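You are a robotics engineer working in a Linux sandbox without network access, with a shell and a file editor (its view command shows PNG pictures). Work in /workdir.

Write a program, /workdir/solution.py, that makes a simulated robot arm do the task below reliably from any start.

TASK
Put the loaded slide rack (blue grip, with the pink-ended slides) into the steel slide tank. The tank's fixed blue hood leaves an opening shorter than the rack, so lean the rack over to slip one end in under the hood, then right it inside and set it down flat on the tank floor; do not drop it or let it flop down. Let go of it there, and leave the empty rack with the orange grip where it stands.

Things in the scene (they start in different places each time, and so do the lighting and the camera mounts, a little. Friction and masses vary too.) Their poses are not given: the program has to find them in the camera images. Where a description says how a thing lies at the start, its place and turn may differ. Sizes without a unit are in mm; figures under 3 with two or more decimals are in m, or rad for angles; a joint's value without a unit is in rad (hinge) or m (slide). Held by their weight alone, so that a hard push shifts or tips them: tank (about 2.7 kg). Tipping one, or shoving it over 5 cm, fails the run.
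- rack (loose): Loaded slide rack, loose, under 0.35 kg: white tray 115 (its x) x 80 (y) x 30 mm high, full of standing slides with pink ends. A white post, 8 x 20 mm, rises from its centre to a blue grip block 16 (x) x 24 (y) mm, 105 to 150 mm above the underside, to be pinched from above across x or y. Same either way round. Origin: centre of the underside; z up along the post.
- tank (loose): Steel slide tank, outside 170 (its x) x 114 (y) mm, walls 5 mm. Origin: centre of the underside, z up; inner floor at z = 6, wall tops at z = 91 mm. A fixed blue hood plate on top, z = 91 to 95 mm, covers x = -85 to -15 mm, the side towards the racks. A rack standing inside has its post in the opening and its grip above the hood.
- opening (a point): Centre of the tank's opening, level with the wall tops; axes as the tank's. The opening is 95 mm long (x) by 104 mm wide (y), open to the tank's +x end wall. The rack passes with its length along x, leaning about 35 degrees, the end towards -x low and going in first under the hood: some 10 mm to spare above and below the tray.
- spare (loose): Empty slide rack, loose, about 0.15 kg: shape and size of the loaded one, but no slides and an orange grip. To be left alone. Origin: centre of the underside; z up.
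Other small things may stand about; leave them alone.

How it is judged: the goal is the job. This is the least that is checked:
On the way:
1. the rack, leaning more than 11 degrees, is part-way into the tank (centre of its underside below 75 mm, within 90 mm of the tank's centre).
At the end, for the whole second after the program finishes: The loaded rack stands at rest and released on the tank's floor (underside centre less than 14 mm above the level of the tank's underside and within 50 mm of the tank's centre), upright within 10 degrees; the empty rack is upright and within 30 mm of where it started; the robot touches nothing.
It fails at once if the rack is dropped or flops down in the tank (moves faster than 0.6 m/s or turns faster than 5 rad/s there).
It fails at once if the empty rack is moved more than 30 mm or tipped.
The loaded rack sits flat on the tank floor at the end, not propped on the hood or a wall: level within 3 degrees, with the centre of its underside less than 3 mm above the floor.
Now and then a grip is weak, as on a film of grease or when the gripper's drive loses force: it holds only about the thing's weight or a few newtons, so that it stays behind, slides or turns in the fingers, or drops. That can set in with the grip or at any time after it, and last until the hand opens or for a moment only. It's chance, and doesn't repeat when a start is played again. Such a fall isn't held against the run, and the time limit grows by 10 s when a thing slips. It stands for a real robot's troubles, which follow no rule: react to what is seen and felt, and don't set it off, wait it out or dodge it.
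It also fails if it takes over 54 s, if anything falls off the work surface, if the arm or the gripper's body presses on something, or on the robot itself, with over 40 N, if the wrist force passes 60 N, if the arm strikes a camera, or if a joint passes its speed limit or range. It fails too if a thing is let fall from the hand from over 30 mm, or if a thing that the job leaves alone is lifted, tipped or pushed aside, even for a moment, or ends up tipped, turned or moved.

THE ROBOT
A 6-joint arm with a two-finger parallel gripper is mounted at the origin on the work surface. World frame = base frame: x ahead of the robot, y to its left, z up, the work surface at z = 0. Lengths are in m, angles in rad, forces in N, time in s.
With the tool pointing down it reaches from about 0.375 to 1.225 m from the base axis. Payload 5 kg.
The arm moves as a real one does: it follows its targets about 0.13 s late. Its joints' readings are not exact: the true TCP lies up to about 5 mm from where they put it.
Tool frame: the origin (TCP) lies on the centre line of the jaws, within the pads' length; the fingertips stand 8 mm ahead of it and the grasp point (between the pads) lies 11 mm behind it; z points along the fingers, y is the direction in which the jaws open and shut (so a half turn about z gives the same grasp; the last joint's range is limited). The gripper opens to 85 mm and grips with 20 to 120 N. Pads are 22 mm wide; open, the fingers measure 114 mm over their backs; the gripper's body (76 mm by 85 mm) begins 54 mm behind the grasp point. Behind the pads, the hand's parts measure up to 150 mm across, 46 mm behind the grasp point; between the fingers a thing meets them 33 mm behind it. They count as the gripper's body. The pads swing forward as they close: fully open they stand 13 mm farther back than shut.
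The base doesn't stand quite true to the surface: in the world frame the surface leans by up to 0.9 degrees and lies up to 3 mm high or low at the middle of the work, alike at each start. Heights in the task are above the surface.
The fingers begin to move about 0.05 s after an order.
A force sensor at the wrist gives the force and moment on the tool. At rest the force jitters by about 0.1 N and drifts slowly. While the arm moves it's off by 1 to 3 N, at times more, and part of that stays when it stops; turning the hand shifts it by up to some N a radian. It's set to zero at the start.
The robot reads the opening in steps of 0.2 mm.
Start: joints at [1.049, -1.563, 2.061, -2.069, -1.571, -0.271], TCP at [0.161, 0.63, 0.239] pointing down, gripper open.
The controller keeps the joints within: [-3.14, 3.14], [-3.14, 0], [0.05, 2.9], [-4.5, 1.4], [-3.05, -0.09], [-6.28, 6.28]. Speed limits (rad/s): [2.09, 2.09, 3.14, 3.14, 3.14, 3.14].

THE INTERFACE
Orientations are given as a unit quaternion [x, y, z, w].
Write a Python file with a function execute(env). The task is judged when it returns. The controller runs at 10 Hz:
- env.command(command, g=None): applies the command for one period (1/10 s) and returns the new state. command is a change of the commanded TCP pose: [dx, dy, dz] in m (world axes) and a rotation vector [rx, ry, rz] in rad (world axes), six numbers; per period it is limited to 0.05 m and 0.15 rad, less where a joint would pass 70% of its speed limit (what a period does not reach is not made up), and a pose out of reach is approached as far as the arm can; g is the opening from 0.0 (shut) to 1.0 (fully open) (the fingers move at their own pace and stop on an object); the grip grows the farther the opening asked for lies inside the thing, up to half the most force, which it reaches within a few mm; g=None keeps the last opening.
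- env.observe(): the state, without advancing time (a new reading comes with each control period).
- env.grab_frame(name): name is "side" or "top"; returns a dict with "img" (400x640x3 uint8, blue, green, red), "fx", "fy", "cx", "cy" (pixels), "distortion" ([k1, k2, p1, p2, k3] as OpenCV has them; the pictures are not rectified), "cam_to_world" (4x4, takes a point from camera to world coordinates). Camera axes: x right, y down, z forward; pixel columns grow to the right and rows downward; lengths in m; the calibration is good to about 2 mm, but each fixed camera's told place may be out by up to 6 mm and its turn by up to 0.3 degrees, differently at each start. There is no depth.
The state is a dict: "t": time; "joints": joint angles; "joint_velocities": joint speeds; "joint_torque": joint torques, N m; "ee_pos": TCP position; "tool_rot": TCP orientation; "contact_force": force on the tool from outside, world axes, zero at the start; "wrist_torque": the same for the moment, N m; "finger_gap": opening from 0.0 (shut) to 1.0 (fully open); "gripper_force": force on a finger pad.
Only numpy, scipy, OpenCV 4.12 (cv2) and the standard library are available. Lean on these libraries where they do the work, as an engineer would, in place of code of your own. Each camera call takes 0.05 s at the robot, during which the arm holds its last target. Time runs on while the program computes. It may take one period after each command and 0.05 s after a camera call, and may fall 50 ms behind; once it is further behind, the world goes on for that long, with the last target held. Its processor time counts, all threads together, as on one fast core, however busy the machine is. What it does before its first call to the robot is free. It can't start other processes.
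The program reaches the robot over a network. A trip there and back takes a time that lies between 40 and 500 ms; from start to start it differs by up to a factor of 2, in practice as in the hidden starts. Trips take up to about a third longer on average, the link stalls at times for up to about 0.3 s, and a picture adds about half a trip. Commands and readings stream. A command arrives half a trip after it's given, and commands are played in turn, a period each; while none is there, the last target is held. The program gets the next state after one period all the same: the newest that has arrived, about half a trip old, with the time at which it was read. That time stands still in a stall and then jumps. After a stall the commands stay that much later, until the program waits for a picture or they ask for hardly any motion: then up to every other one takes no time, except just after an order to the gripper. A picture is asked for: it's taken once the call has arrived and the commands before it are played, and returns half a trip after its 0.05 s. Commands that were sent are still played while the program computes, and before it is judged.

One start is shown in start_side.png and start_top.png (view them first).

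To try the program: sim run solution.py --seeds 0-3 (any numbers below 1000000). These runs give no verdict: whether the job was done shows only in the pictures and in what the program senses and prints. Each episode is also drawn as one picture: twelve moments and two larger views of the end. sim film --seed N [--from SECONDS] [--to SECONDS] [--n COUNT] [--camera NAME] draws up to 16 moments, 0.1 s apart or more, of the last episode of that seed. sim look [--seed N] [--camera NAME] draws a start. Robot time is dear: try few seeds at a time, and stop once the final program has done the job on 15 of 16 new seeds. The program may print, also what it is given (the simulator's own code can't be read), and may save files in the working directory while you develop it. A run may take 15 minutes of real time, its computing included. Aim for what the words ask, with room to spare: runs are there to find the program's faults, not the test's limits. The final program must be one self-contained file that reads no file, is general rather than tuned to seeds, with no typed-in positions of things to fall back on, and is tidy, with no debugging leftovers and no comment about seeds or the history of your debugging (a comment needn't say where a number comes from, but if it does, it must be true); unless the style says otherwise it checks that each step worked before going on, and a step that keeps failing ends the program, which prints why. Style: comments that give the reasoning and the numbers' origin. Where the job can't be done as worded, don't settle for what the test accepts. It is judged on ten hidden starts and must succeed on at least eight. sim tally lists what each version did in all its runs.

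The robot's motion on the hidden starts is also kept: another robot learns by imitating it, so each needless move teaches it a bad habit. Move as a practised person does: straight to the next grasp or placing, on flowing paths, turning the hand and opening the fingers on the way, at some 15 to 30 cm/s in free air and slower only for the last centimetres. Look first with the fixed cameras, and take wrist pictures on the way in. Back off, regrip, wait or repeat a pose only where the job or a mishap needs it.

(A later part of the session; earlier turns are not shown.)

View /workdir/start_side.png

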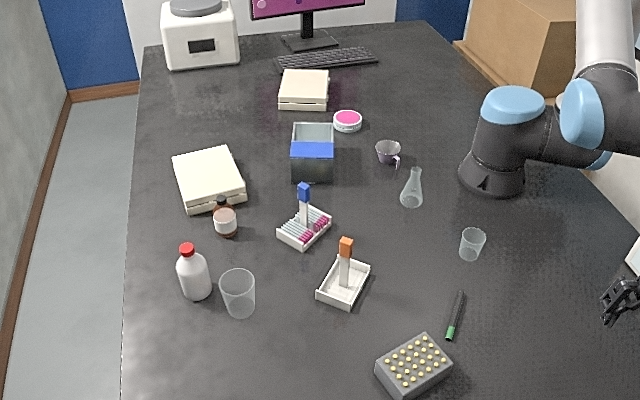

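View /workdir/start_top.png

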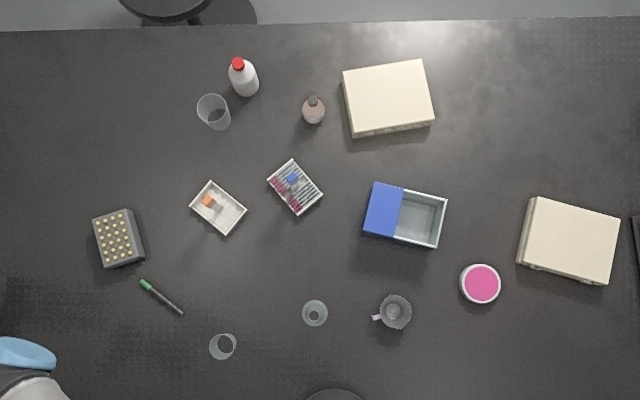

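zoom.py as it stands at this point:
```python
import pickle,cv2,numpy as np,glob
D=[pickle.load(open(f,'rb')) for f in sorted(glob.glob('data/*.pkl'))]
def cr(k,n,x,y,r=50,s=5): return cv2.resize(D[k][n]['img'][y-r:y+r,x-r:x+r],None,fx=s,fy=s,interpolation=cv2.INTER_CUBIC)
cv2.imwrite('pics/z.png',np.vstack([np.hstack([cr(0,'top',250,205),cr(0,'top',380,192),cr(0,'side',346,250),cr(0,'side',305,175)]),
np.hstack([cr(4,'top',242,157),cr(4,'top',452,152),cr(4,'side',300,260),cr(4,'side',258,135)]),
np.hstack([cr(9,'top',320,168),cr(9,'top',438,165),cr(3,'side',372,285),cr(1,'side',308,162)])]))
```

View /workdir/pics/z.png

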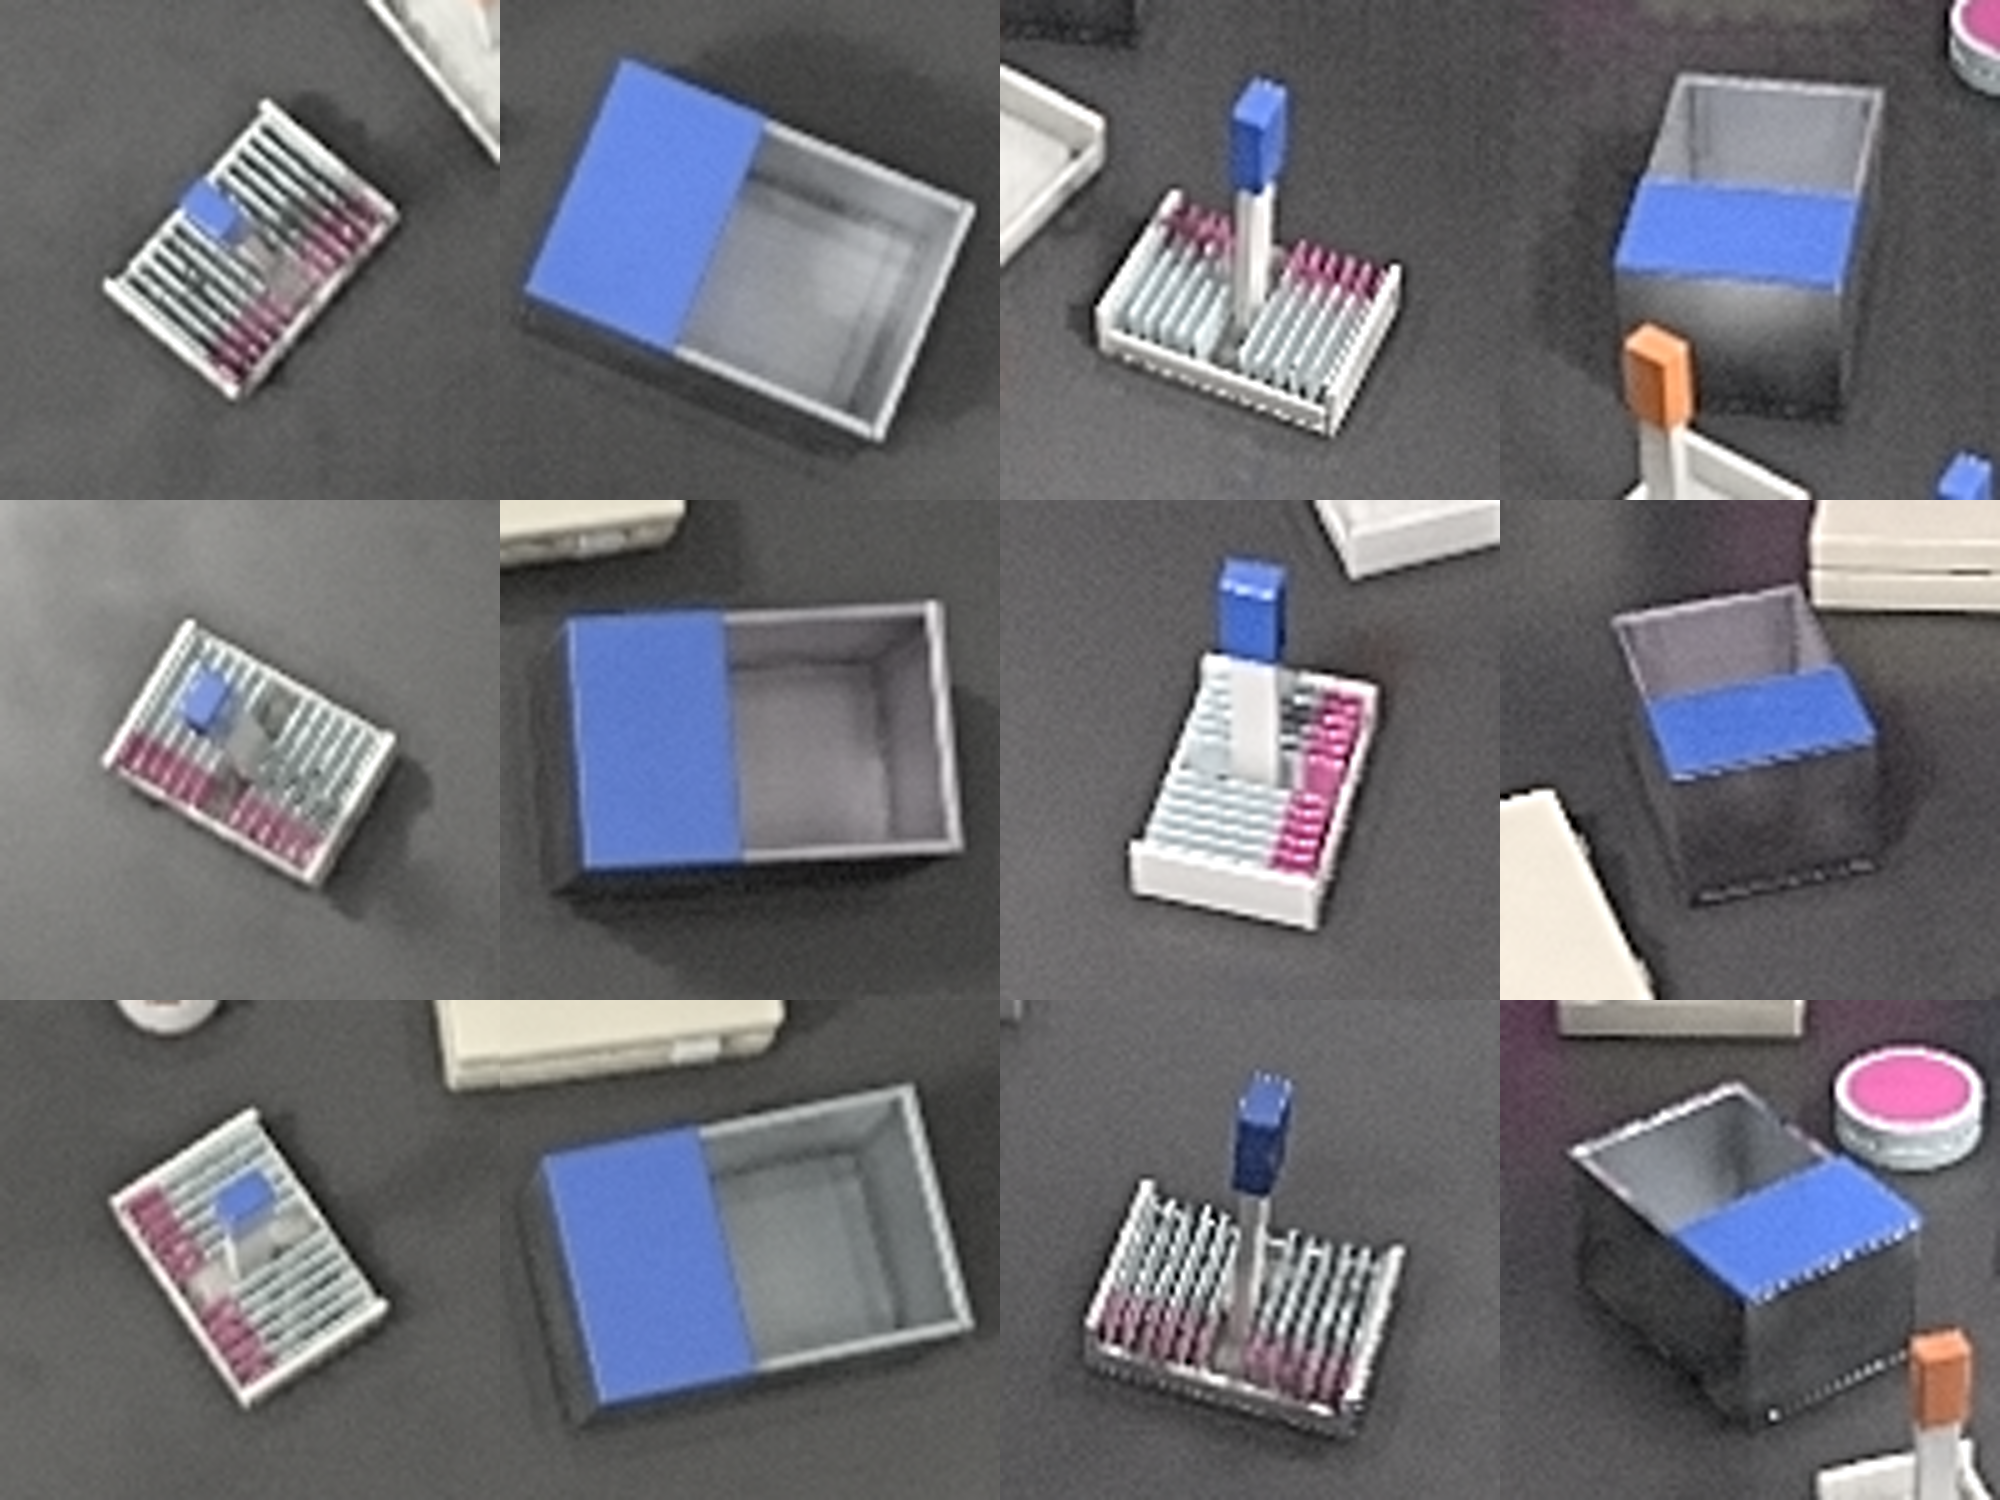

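```bash
cd /workdir; cat > geom.py <<'E'
import numpy as np
from scipy.optimize import minimize
from scipy.interpolate import CubicSpline
RACK=[(-57.5,57.5,0,30),(-4,4,30,105),(-8,8,105,150),(-25,25,109,150),(-65,65,160,220)]
TANK=[(-85,-15,91,95),(80,85,0,91),(-85,-80,0,91)]
def sd(px,pz,b):
    dx=np.maximum(b[0]-px,px-b[1]);dz=np.maximum(b[2]-pz,pz-b[3])
    return np.hypot(np.maximum(dx,0),np.maximum(dz,0))+np.minimum(np.maximum(dx,dz),0)
def clear(x,z,th,floor=True):
    c,s=np.cos(np.radians(th)),np.sin(np.radians(th));o=[]
    for r in RACK:
        for a in r[:2]:
            for b in r[2:]:
                px,pz=x+a*c-b*s,z+a*s+b*c
                o+=[sd(px,pz,t) for t in TANK]
                if floor:o.append(pz-6)
    for t in TANK:
        for a in t[:2]:
            for b in t[2:]:
                px,pz=(a-x)*c+(b-z)*s,-(a-x)*s+(b-z)*c
                o+=[sd(px,pz,r) for r in RACK]
    return np.min(o,0)
if __name__=='__main__':
    for z in range(150,15,-8):
        X,T=np.meshgrid(np.arange(-10,80,.5),np.arange(0,55,.5))
        C=clear(X,z+0*X,T); out=[]
        for tm in (35,40,45):
            Cm=np.where((T<=tm)&((T>25)|(z<90)),C,-9);i=np.unravel_index(Cm.argmax(),C.shape);out.append((float(X[i]),float(T[i]),round(float(C[i]),1)))
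        print(z,out)
E
python3 geom.py
```

```text
150 [(79.5, 25.5, 52.2), (79.5, 25.5, 52.2), (79.5, 25.5, 52.2)]
142 [(78.0, 25.5, 46.7), (78.0, 25.5, 46.7), (78.0, 25.5, 46.7)]
134 [(75.5, 25.5, 40.7), (75.5, 25.5, 40.7), (75.5, 25.5, 40.7)]
126 [(72.5, 25.5, 34.8), (72.5, 25.5, 34.8), (72.5, 25.5, 34.8)]
118 [(70.0, 25.5, 28.7), (70.0, 25.5, 28.7), (70.0, 25.5, 28.7)]
110 [(67.0, 26.0, 22.8), (67.0, 26.0, 22.8), (67.0, 26.0, 22.8)]
102 [(64.0, 25.5, 16.8), (66.0, 40.0, 17.4), (64.0, 45.0, 19.1)]
94 [(61.5, 35.0, 13.1), (59.5, 40.0, 15.5), (56.5, 45.0, 18.4)]
86 [(51.5, 35.0, 12.2), (50.0, 40.0, 15.5), (48.5, 45.0, 18.4)]
78 [(40.0, 35.0, 12.2), (40.5, 40.0, 15.4), (40.5, 45.0, 18.4)]
70 [(28.5, 35.0, 12.2), (31.0, 40.0, 15.2), (35.5, 43.5, 15.4)]
62 [(18.0, 26.5, 10.5), (18.0, 26.5, 10.5), (18.0, 26.5, 10.5)]
54 [(12.0, 14.0, 12.2), (12.0, 14.0, 12.2), (12.0, 14.0, 12.2)]
46 [(6.5, 2.0, 15.7), (6.5, 2.0, 15.7), (6.5, 2.0, 15.7)]
38 [(50.5, 0.0, 23.0), (50.5, 0.0, 23.0), (50.5, 0.0, 23.0)]
30 [(51.5, 0.0, 24.0), (51.5, 0.0, 24.0), (51.5, 0.0, 24.0)]
22 [(5.0, 0.0, 16.0), (5.0, 0.0, 16.0), (5.0, 0.0, 16.0)]
```

```bash
cd /workdir; cat > geom2.py <<'E'
from geom import *
from scipy.interpolate import PchipInterpolator
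for th in range(40,-1,-4):
    X,Z=np.meshgrid(np.arange(0,45,.25),np.arange(40,80,.25)); C=clear(X,Z,th+0*X)
    C=np.where((Z<56+th*.45)&(X<12+th*.6),C,-9)
    i=np.unravel_index(C.argmax(),C.shape); print(th,X[i],Z[i],C[i].round(1))
def ev(W):
    W=np.array(W,float); d=np.r_[0,np.cumsum(np.linalg.norm(np.diff(W*[1,1,1.5],axis=0),axis=1))]
    P=PchipInterpolator(d,W)(np.linspace(0,d[-1],200)); return P,clear(*P.T,floor=False)
P,c=ev([(62,140,37),(58,105,37),(48,84,37),(30,70,37),(21,63,29),(15,56,18),(9,46,6),(6,30,0),(6,12,0)])
print(np.c_[P,c][::6].round(1),c.min())
E
python3 geom2.py
```

```text
40 32.0 71.0 15.5
36 30.5 71.0 12.9
32 21.25 65.25 11.0
28 18.75 62.5 10.5
24 16.75 60.0 10.7
20 14.75 57.75 11.2
16 12.75 55.5 11.8
12 11.0 52.75 12.6
8 9.25 50.0 13.8
4 7.5 47.25 15.1
0 5.75 40.0 16.8
[[ 62.  140.   37.   31.1]
 [ 61.9 134.5  37.   27.7]
 [ 61.6 129.1  37.   24.2]
 [ 61.  123.8  37.   20.6]
 [ 60.4 118.6  37.   16.9]
 [ 59.6 113.5  37.   13.2]
 [ 58.7 108.4  37.   10.1]
 [ 57.6 103.4  37.    8.7]
 [ 56.   98.4  37.    7.8]
 [ 53.8  93.3  37.    9.5]
 [ 51.2  88.6  37.   11.7]
 [ 48.3  84.4  37.   13.4]
 [ 44.8  80.6  37.   12.9]
 [ 40.4  77.2  37.   12.8]
 [ 35.8  74.   37.   13. ]
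 [ 31.5  71.1  37.   13.3]
 [ 28.1  68.6  36.5  12.9]
 [ 25.   66.3  34.1  10.5]
 [ 22.3  64.2  30.7   8.7]
 [ 20.1  62.1  27.8   9. ]
 [ 18.3  60.2  24.7   9.4]
 [ 16.8  58.3  21.6   9.8]
 [ 15.2  56.3  18.5  10.2]
 [ 13.6  54.2  15.4  10.9]
 [ 12.   52.   12.1  11.7]
 [ 10.5  49.5   9.1  12.7]
 [  9.2  46.7   6.5  13.6]
 [  8.1  43.1   4.2  14.5]
 [  7.   38.7   2.   15.5]
 [  6.2  33.7   0.4  16.3]
 [  6.   28.8   0.   16.5]
 [  6.   23.7   0.   16.5]
 [  6.   18.4   0.   16.5]
 [  6.   12.9   0.   16.5]] 7.768796604466708
```

```bash
cd /workdir; cat > vis.py <<'E'
import cv2
import numpy as np
from scipy.optimize import least_squares
from scipy.spatial.transform import Rotation

MM = 1e-3
UP = np.array([0.0, 0.0, 1.0])

def box(x0, x1, y0, y1, z0, z1):
    return np.array([[x0, y0, z0], [x1, y1, z1]]) * MM

def pose(xyz=(0, 0, 0), rotvec=(0, 0, 0)):
    T = np.eye(4)
    T[:3, :3] = cv2.Rodrigues(np.array(rotvec, float))[0]
    T[:3, 3] = xyz
    return T

def apply(T, pts):
    return pts @ T[:3, :3].T + T[:3, 3]

inv=np.linalg.inv
class View:
    def __init__(self, frame, fix=np.eye(4)):
        self.K = np.array([[frame["fx"], 0, frame["cx"]], [0, frame["fy"], frame["cy"]], [0, 0, 1]])
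        self.dist = np.asarray(frame["distortion"], float)
        self.T = np.asarray(frame["cam_to_world"]) @ fix
        self.img = frame["img"]
    def project(self, pts):
        W = inv(self.T)
        p = apply(W, pts).reshape(-1,3)
        return cv2.projectPoints(p, np.zeros(3), np.zeros(3), self.K, self.dist)[0].reshape(pts.shape[:-1]+(2,))
    def rays(self, px):
        n = cv2.undistortPoints(np.asarray(px, float).reshape(-1, 1, 2), self.K, self.dist)[:, 0]
        d = np.c_[n, np.ones(len(n))] @ self.T[:3, :3].T
        return d / np.linalg.norm(d, axis=1, keepdims=True)
E
cat > t1.py <<'E'
from vis import *
import pickle,glob
D=[pickle.load(open(f,'rb')) for f in sorted(glob.glob('data/*.pkl'))]
for d in D:
  for n in ('top','side'):
    v=View(d[n]); hsv=cv2.cvtColor(v.img,cv2.COLOR_BGR2HSV)
    m=cv2.inRange(hsv,(105,110,45),(125,255,255))
    k,l,st,c=cv2.connectedComponentsWithStats(m)
    print(n,[(int(st[i,4]),c[i].round().tolist(),np.median(hsv[l==i],0).tolist()) for i in range(1,k) if st[i,4]>15])
E
python3 t1.py; sim look --seed 3 --camera foo; sim look --seed 3 --camera side
```

```text
top [(1516, [359.0, 182.0], [112.0, 138.0, 227.0]), (43, [242.0, 196.0], [112.0, 120.0, 220.0])]
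side [(781, [302.0, 171.0], [112.0, 143.0, 237.0]), (162, [347.0, 228.0], [112.0, 138.0, 179.5])]
top [(1448, [377.0, 219.0], [112.0, 130.0, 223.0]), (39, [229.0, 224.0], [112.0, 122.0, 213.0])]
side [(14323, [21.0, 155.0], [110.0, 134.0, 144.0]), (701, [316.0, 157.0], [111.0, 148.0, 236.0]), (21, [593.0, 166.0], [106.0, 117.0, 78.0]), (126, [367.0, 228.0], [112.0, 153.0, 140.5])]
top [(1553, [380.0, 185.0], [113.0, 136.0, 211.0]), (40, [240.0, 215.0], [113.0, 119.0, 214.0])]
side [(12199, [63.0, 47.0], [108.0, 146.0, 130.0]), (2520, [439.0, 18.0], [108.0, 149.0, 110.0]), (738, [302.0, 167.0], [112.0, 145.0, 227.0]), (139, [366.0, 235.0], [112.0, 136.0, 204.0])]
top [(1179, [395.0, 163.0], [112.0, 117.0, 221.0]), (38, [380.0, 157.0], [112.0, 122.5, 93.5]), (66, [183.0, 218.0], [112.0, 125.5, 157.0])]
side [(2806, [11.0, 92.0], [110.0, 131.0, 109.0]), (593, [279.0, 147.0], [112.0, 140.0, 233.0]), (137, [373.0, 263.0], [113.0, 133.0, 88.0])]
top [(1454, [432.0, 150.0], [112.0, 134.0, 200.0])]
side [(6907, [24.0, 67.0], [111.0, 121.0, 88.0]), (610, [259.0, 129.0], [112.0, 148.0, 214.0]), (203, [300.0, 233.0], [112.0, 151.0, 191.0]), (25, [24.0, 256.0], [110.0, 116.0, 64.0]), (21, [3.0, 252.0], [111.0, 113.0, 95.0]), (16, [16.0, 256.0], [111.0, 112.5, 97.5]), (45, [3.0, 270.0], [111.0, 112.0, 96.0]), (303, [7.0, 307.0], [111.0, 113.0, 98.0]), (35, [16.0, 295.0], [110.0, 121.0, 70.0]), (44, [3.0, 368.0], [111.0, 118.5, 74.5]), (25, [1.0, 386.0], [110.0, 118.0, 69.0])]
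top [(1513, [413.0, 171.0], [112.0, 143.0, 216.0]), (41, [349.0, 200.0], [112.0, 124.0, 213.0])]
side [(627, [272.0, 144.0], [112.0, 147.0, 229.0]), (147, [312.0, 162.0], [112.0, 151.0, 189.0])]
top [(22, [301.0, 127.0], [113.0, 117.0, 179.0]), (424, [442.0, 243.0], [113.0, 111.0, 229.0])]
side [(14374, [23.0, 143.0], [110.0, 120.0, 119.0]), (577, [315.0, 118.0], [112.0, 149.0, 226.0]), (166, [258.0, 188.0], [113.0, 154.5, 119.0])]
top [(1644, [443.0, 229.0], [112.0, 142.0, 223.0]), (44, [247.0, 205.0], [113.0, 120.0, 224.5])]
side [(10223, [64.0, 45.0], [109.0, 138.0, 113.0]), (175, [430.0, 6.0], [110.0, 114.0, 75.0]), (551, [314.0, 123.0], [112.0, 141.0, 244.0]), (156, [350.0, 222.0], [112.0, 136.0, 194.0])]
top [(32, [263.0, 152.0], [112.0, 118.0, 182.0]), (1332, [404.0, 214.0], [112.0, 126.0, 206.0]), (96, [388.0, 217.0], [113.0, 139.0, 71.0])]
side [(302, [102.0, 5.0], [110.0, 114.0, 92.0]), (1383, [443.0, 12.0], [111.0, 117.0, 83.0]), (85, [313.0, 147.0], [113.0, 112.0, 219.0]), (63, [303.0, 220.0], [113.0, 120.0, 95.0])]
top [(1413, [417.0, 168.0], [112.0, 133.0, 203.0]), (43, [318.0, 157.0], [112.0, 117.0, 198.0])]
side [(461, [276.0, 140.0], [113.0, 124.0, 215.0]), (123, [287.0, 183.0], [113.0, 127.0, 160.0])]
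top [(1496, [442.0, 153.0], [111.0, 136.0, 227.0]), (46, [222.0, 164.0], [111.0, 120.5, 218.5])]
side [(470, [278.0, 135.0], [112.0, 131.0, 231.0]), (115, [321.0, 254.0], [113.0, 120.0, 172.0])]
top [(1601, [410.0, 180.0], [111.0, 141.0, 233.0]), (68, [242.0, 203.0], [111.0, 127.0, 216.0])]
side [(494, [302.0, 152.0], [112.0, 124.0, 254.0])]
picture: /workdir/pics/look_3.png
refused: cameras: side, top
```

```bash
cd /workdir; cat > vis.py <<'E'
import itertools

import cv2
import numpy as np
from numpy.linalg import inv, norm
from scipy.interpolate import PchipInterpolator
from scipy.optimize import least_squares
from scipy.spatial.transform import Rotation

MM = 1e-3
DEG = np.pi / 180
X, Y, Z = np.eye(3)

def box(x0, x1, y0, y1, z0, z1):
    return np.array([[x0, y0, z0], [x1, y1, z1]]) * MM

GRIP = [box(-8, 8, -12, 12, 105, 150)]
POST = [box(-4, 4, -10, 10, 0, 105)]
TRAY = [box(-57.5, -54, -40, 40, 0, 30), box(54, 57.5, -40, 40, 0, 30), box(-57.5, 57.5, -40, 40, 0, 18)]
SLIDES = [box(-54, 54, -38, 38, 0, 30)]
HOOD = [box(-85, -15, -57, 57, 91, 95)]
TANK = [box(-85, 85, -57, 57, 0, 91)]

def pose(xyz=(0, 0, 0), rotvec=(0, 0, 0)):
    T = np.eye(4)
    T[:3, :3] = cv2.Rodrigues(np.array(rotvec, float))[0]
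    T[:3, 3] = xyz
    return T

def apply(T, pts):
    return pts @ T[:3, :3].T + T[:3, 3]

def rotvec(T):
    return Rotation.from_matrix(T[:3, :3]).as_rotvec()

def unit(v):
    return v / np.maximum(norm(v, axis=-1, keepdims=True), 1e-12)

class View:
    def __init__(self, frame, fix=np.eye(4)):
        self.K = np.array([[frame["fx"], 0, frame["cx"]], [0, frame["fy"], frame["cy"]], [0, 0, 1]])
        self.dist = np.asarray(frame["distortion"], float)
        self.T = np.asarray(frame["cam_to_world"]) @ fix
        self.img = frame["img"]
        b, g, r = cv2.split(self.img.astype(np.float32))
        self.blue = b - (g + r) / 2
        self.light = 0.114 * b + 0.587 * g + 0.299 * r

    def project(self, pts):
        p = apply(inv(self.T), pts.reshape(-1, 3))
        px = cv2.projectPoints(p, np.zeros(3), np.zeros(3), self.K, self.dist)[0]
        return px.reshape(pts.shape[:-1] + (2,))

    def rays(self, px):
        n = cv2.undistortPoints(np.asarray(px, float).reshape(-1, 1, 2), self.K, self.dist)[:, 0]
        return unit(np.c_[n, np.ones(len(n))] @ self.T[:3, :3].T)

    def on_level(self, px, z):
        d = self.rays(px)
        return self.T[:3, 3] + d * (z - self.T[2, 3]) / d[:, 2:]

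    def blue_patches(self):
        hsv = cv2.cvtColor(self.img, cv2.COLOR_BGR2HSV)
        mask = cv2.inRange(hsv, (106, 75, 45), (122, 255, 255)) & cv2.inRange(self.blue, 22, 255)
        contours = cv2.findContours(mask, cv2.RETR_EXTERNAL, cv2.CHAIN_APPROX_NONE)[0]
        return [c[:, 0].astype(float) for c in contours if cv2.contourArea(c) > 8]

def hits(eye, pts, boxes, T, beyond):
    """Which sight lines from eye to pts meet one of the boxes (at pose T), up to `beyond` past the point."""
    W = inv(T)
    o, d = apply(W, eye), apply(W, pts) - apply(W, eye)
    reach = norm(d, axis=1, keepdims=True)
    d = d / reach + 1e-12
    t = (np.array(boxes)[:, :, None] - o) / d
    near, far = t.min(1).max(-1), t.max(1).min(-1)
    return ((near < far) & (near < reach.T + beyond)).any(0)

def outline(view, T, boxes, also=(), screens=()):
    pts, out = [], []
    eye = view.T[:3, 3]
    local_eye = apply(inv(T), eye)
    for b in boxes:
        for k in range(3):
            i, j = (k + 1) % 3, (k + 2) % 3
            n = int((b[1, k] - b[0, k]) / (3 * MM))
            for si, sj in itertools.product((0, 1), repeat=2):
                if n < 3 or ((local_eye[i] > b[si, i]) == si) == ((local_eye[j] > b[sj, j]) == sj):
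                    continue
                p = np.empty((n, 3))
                p[:, k] = np.linspace(b[0, k] + 3 * MM, b[1, k] - 3 * MM, n)
                p[:, i], p[:, j] = b[si, i], b[sj, j]
                away = unit(np.cross(p - local_eye, np.eye(3)[k]))
                pts.append(p)
                out.append(away * np.sign(away[0] @ (p[0] - b.mean(0))))
    pts, out = np.vstack(pts), np.vstack(out)
    keep = ~hits(eye, apply(T, pts + 0.7 * MM * out), list(boxes) + list(also), T, 1.0)
    for screen, S in screens:
        keep &= ~hits(eye, apply(T, pts), screen, S, -2 * MM)
    return pts[keep], out[keep]

def sample(channel, px):
    return cv2.remap(channel, px.astype(np.float32), None, cv2.INTER_CUBIC, borderMode=cv2.BORDER_REPLICATE)

def match_edges(view, channel, T, pts, out, reach):
    px = view.project(apply(T, pts))
    normal = unit(view.project(apply(T, pts + MM * out)) - px)
    s = np.arange(-reach - 0.75, reach + 0.76, 0.25)
    profile = sample(channel, px[:, None] + normal[:, None] * s[:, None])
    fall, s = profile[:, :-4] - profile[:, 4:], s[2:-2]
    k = 1 + (fall * np.exp(-0.5 * (s / reach) ** 2))[:, 1:-1].argmax(1)
    a, b, c = (fall[np.arange(len(k)), k + i] for i in (-1, 0, 1))
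    shift = s[k] + 0.25 * np.clip(0.5 * (a - c) / np.minimum(a - 2 * b + c, -1e-6), -2, 2)
    good = (b > 10) & (abs(shift) < reach)
    ray = view.rays(px + normal * shift[:, None])
    across = view.rays(px + normal * (shift[:, None] + 1)) - ray
    R = view.T[:3, :3]
    plane = across / (across ** 2).sum(1, keepdims=True) @ R
    return pts[good], plane[good], len(pts)

def edge_errors(camera, T, pts, plane):
    return (unit(apply(inv(camera) @ T, pts)) * plane).sum(1)

def triangulate(views, pixels):
    a, b = (v.T[:3, 3] for v in views)
    u, w = (v.rays(p)[0] for v, p in zip(views, pixels))
    s, t = np.linalg.lstsq(np.c_[u, -w], b - a, rcond=None)[0]
    return (a + s * u + b + t * w) / 2, norm(a + s * u - b - t * w)

def middle(c):
    return (c.min(0) + c.max(0)) / 2

def rough(views):
    top, side = views
    hood=None; best=1e9; grips=[]
    for c in top.blue_patches():
        xy = top.on_level(c, 0.095)[:, :2]
        centre, size, ang = cv2.minAreaRect(xy.astype(np.float32))
        ang = ang * DEG + (np.pi / 2 if size[0] > size[1] else 0)
        e = norm(np.sort(size) - (0.070, 0.114))
        if e < best: best, hood = e, (np.array(centre), ang)
        if max(size) < 0.06:
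            for s in side.blue_patches():
                if np.ptp(s, axis=0).max() < 45:
                    p, miss = triangulate(views, (middle(c), middle(s)))
                    grips.append((miss + abs(p[2] - .1275), p))
    g = min(grips, key=lambda a: a[0])
    c, ang = hood
    if (g[1][:2] - c) @ (np.cos(ang), np.sin(ang)) > 0: ang += np.pi
    tank = pose((*c, 0), Z * ang) @ pose((0.05, 0, 0))
    return tank, g, best

def parts(view, rack, tank, screens=()):
    return [(0, view.blue, outline(view, rack, GRIP, (), screens)),
            (0, view.light, outline(view, rack, TRAY, SLIDES + POST + GRIP, screens)),
            (1, view.blue, outline(view, tank, HOOD, (), screens))]

def contrast(view, T):
    pts, out = outline(view, T, TRAY, SLIDES + POST + GRIP)
    px = view.project(apply(T, np.stack([pts - 2 * MM * out, pts + 3 * MM * out])))
    a, b = sample(view.light, px)
    return np.clip(a - b, -30, 60).mean()

def survey(frames):
    views = [View(f) for f in frames]
    tank0, g, e = rough(views)
    c = [p for p in views[0].blue_patches()]
    px = views[0].project(g[1])
    px = min((middle(p) for p in c), key=lambda m: norm(m - px))
    xy = views[0].on_level(px, .1275)[0, :2]
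    cands = [pose((*xy, 0), Z * a * DEG) for a in range(0, 180, 5)]
    sc = [contrast(views[0], T) for T in cands]
    rack0 = cands[int(np.argmax(sc))]
    mid = (rack0[:3, 3] + tank0[:3, 3]) / 2
    told = [v.T for v in views]
    sigma = np.r_[([3 * MM] * 3 + [0.13 * DEG] * 3) * 2, 2 * MM, .45 * DEG, .45 * DEG, [0.05, 0.05, 0.3] * 2]
    def unpack(q):
        q = q * sigma
        fixes = [pose(q[0:3], q[3:6]), pose(q[6:9], q[9:12])]
        table = pose(mid + Z * q[12], (q[13], q[14], 0)) @ pose(-mid)
        return fixes, [table @ T @ pose((a[0], a[1], 0), Z * a[2]) for T, a in ((rack0, q[15:18]), (tank0, q[18:21]))]
    q = np.zeros(21)
    for reach in (5, 2.5, 1.5):
        fixes, things = unpack(q)
        found = []
        for i, v in enumerate(views):
            v.T = told[i] @ fixes[i]
            for k, ch, (pts, out) in parts(v, *things):
                if reach == 5 and ch is v.light and i == 1: continue
                found.append((i, k, *match_edges(v, ch, things[k], pts, out, reach if ch is v.blue else min(reach, 3))))
        def errs(q):
            fixes, things = unpack(q)
            return [edge_errors(told[i] @ fixes[i], things[k], p, pl) for i, k, p, pl, n in found]
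        def res(q):
            e = np.concatenate(errs(q)); s = reach / 4
            return np.r_[np.sign(e) * s * np.sqrt(np.log1p((e / s) ** 2)), q]
        q = least_squares(res, q, method='lm', max_nfev=6*22, xtol=1e-3, ftol=1e-3, x_scale=1.0).x
    fixes, things = unpack(q)
    for i, v in enumerate(views): v.T = told[i] @ fixes[i]
    info = dict(q=q * sigma, sc=np.sort(sc)[::-1][:4], g=g[0], e=e, fit=[(f[-1], int((abs(e) < .7).sum()), round(float(np.median(e)),2)) for f, e in zip(found, errs(q))])
    return views, fixes, things, info
E
cat > t2.py <<'E'
from vis import *
import pickle,glob,time
np.set_printoptions(suppress=True,precision=2,linewidth=200)
def draw(v,c,items,r=45,s=5):
    x,y=np.round(v.project(c)).astype(int); im=cv2.copyMakeBorder(v.img,100,100,100,100,0)[y-r+100:y+r+100,x-r+100:x+r+100]
    im=cv2.resize(im,None,fx=s,fy=s,interpolation=cv2.INTER_CUBIC)
    for P in items:
        if len(P):
          for p in v.project(P): cv2.circle(im,tuple(np.round((p-(x-r,y-r)+.5)*s-.5).astype(int)),1,(0,255,0),-1)
    return im
if __name__=='__main__':
  D=[pickle.load(open(f,'rb')) for f in sorted(glob.glob('data/*.pkl'))]
  rows=[]
  for d in D:
    t=time.process_time(); views,fixes,th,info=survey([d['top'],d['side']]); t=time.process_time()-t
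    th2=survey([d['top2'],d['side']])[2]
    print(round(t,2),th[0][:3,3]*1e3,th[1][:3,3]*1e3,(info['q'][12:15]*[1e3,57,57]),info['sc'],round(info['g']*1e3),round(info['e']*1e3),'\n    ',info['fit'],rotvec(inv(th[0])@th2[0])*57)
    rows.append(np.hstack([draw(v,apply(th[k],np.array([0,0,.06])),[apply(th[kk],o[0]) for kk,_,o in parts(v,*th)],r=42,s=4) for v in views for k in (0,1)][:3]))
  cv2.imwrite('pics/z.png',np.vstack([np.hstack(rows[i:i+2]) for i in range(0,12,2)]))
E
OMP_NUM_THREADS=1 python3 t2.py
```

View /workdir/pics/z.png

```text
0.29 [498.22 188.64   3.57] [ 522.94 -106.85    3.81] [ 3.67 -0.09  0.51] [27.46 21.97 19.64 14.57] 9 12 
     [(56, 31, -0.22), (184, 125, -0.35), (122, 58, -0.71), (56, 51, -0.04), (148, 125, -0.11), (122, 109, -0.34)] [-0.04 -0.04 -0.04]
0.24 [443.46 199.5    2.22] [ 481.43 -160.95    5.13] [ 3.64 -0.57  1.05] [41.92 38.59 27.31 14.52] 14 8 
     [(56, 52, 0.09), (188, 154, -0.21), (122, 90, -0.54), (56, 53, 0.14), (148, 118, 0.06), (122, 93, -0.4)] [0.   0.05 0.02]
0.24 [458.09 215.34   3.36] [ 516.62 -128.13    4.44] [ 3.92 -0.22  0.26] [26.54 18.05 17.01 11.28] 4 10 
     [(56, 35, 0.23), (188, 157, -0.26), (122, 79, -0.57), (56, 56, 0.08), (148, 134, -0.36), (122, 102, -0.33)] [0.05 0.03 0.01]
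0.28 [484.46 305.47   1.08] [ 581.19 -203.17    4.68] [ 2.88 -0.43  0.14] [42.73 42.34 25.05 21.5 ] 4 9 
     [(56, 33, -0.14), (150, 108, -0.15), (122, 84, -0.54), (56, 28, -0.09), (148, 136, -0.12), (122, 111, -0.21)] [-0.05  0.04 -0.03]
0.27 [593.41 209.42   1.  ] [ 606.13 -283.82    3.88] [ 2.46 -0.34  0.22] [46.54 30.87 21.36 14.05] 2 11 
     [(56, 34, 0.09), (196, 117, -0.21), (122, 76, -0.56), (56, 56, -0.04), (143, 108, -0.23), (122, 85, -0.52)] [0.01 0.11 0.05]
0.22 [491.48 -45.24   4.79] [ 553.71 -242.34    5.11] [ 4.98 -0.26  0.54] [52.61 34.92 25.96 12.78] 7 11 
     [(56, 35, -0.19), (218, 152, -0.43), (122, 101, -0.48), (56, 55, -0.2), (146, 124, -0.23), (122, 101, -0.36)] [ 0.   -0.05 -0.  ]
0.24 [661.28  58.84   1.64] [ 448.96 -293.37    6.09] [ 3.89 -0.52  0.33] [45.8  42.73 29.44 24.91] 7 5 
     [(56, 43, 0.3), (151, 136, -0.33), (122, 82, -0.55), (56, 45, 0.05), (145, 121, -0.2), (122, 104, -0.25)] [-0.01  0.02  0.04]
0.24 [484.55 194.65   1.58] [ 442.44 -277.46    5.41] [ 3.53 -0.43  0.33] [41.38 39.65 24.99 16.63] 4 11 
     [(56, 29, -0.3), (154, 121, -0.15), (122, 78, -0.62), (56, 55, -0.05), (148, 117, -0.2), (122, 100, -0.32)] [0.02 0.03 0.07]
0.24 [595.81 150.38   1.86] [ 484.26 -212.47    6.59] [ 4.19 -0.61  0.44] [26.27 24.64 23.45 19.59] 12 6 
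     [(56, 48, 0.17), (151, 135, -0.15), (122, 82, -0.53), (56, 24, -0.23), (148, 122, -0.2), (122, 107, -0.25)] [-0.03  0.03 -0.  ]
0.23 [601.1   42.93   1.98] [ 604.1  -225.5     1.85] [1.88 0.02 0.41] [52.69 32.87 22.85 15.07] 12 9 
     [(56, 43, 0.38), (193, 164, -0.29), (122, 80, -0.56), (56, 52, -0.03), (149, 120, -0.13), (122, 101, -0.37)] [-0.03  0.1  -0.07]
0.23 [583.51 258.79   0.87] [ 588.91 -273.08    3.65] [ 2.28 -0.3   0.28] [48.84 37.24 36.63 21.08] 1 12 
     [(56, 46, 0.23), (151, 114, -0.19), (122, 81, -0.55), (56, 55, -0.02), (143, 118, -0.15), (122, 103, -0.36)] [ 0.03 -0.01  0.  ]
0.27 [473.44 204.83   3.24] [ 508.05 -207.25    5.99] [ 4.65 -0.41  0.32] [29.06 27.38 25.49 13.98] 14 10 
     [(56, 38, -0.44), (216, 138, -0.53), (122, 77, -0.5), (56, 39, -0.36), (149, 103, -0.32), (122, 105, -0.29)] [0.03 0.   0.02]
```

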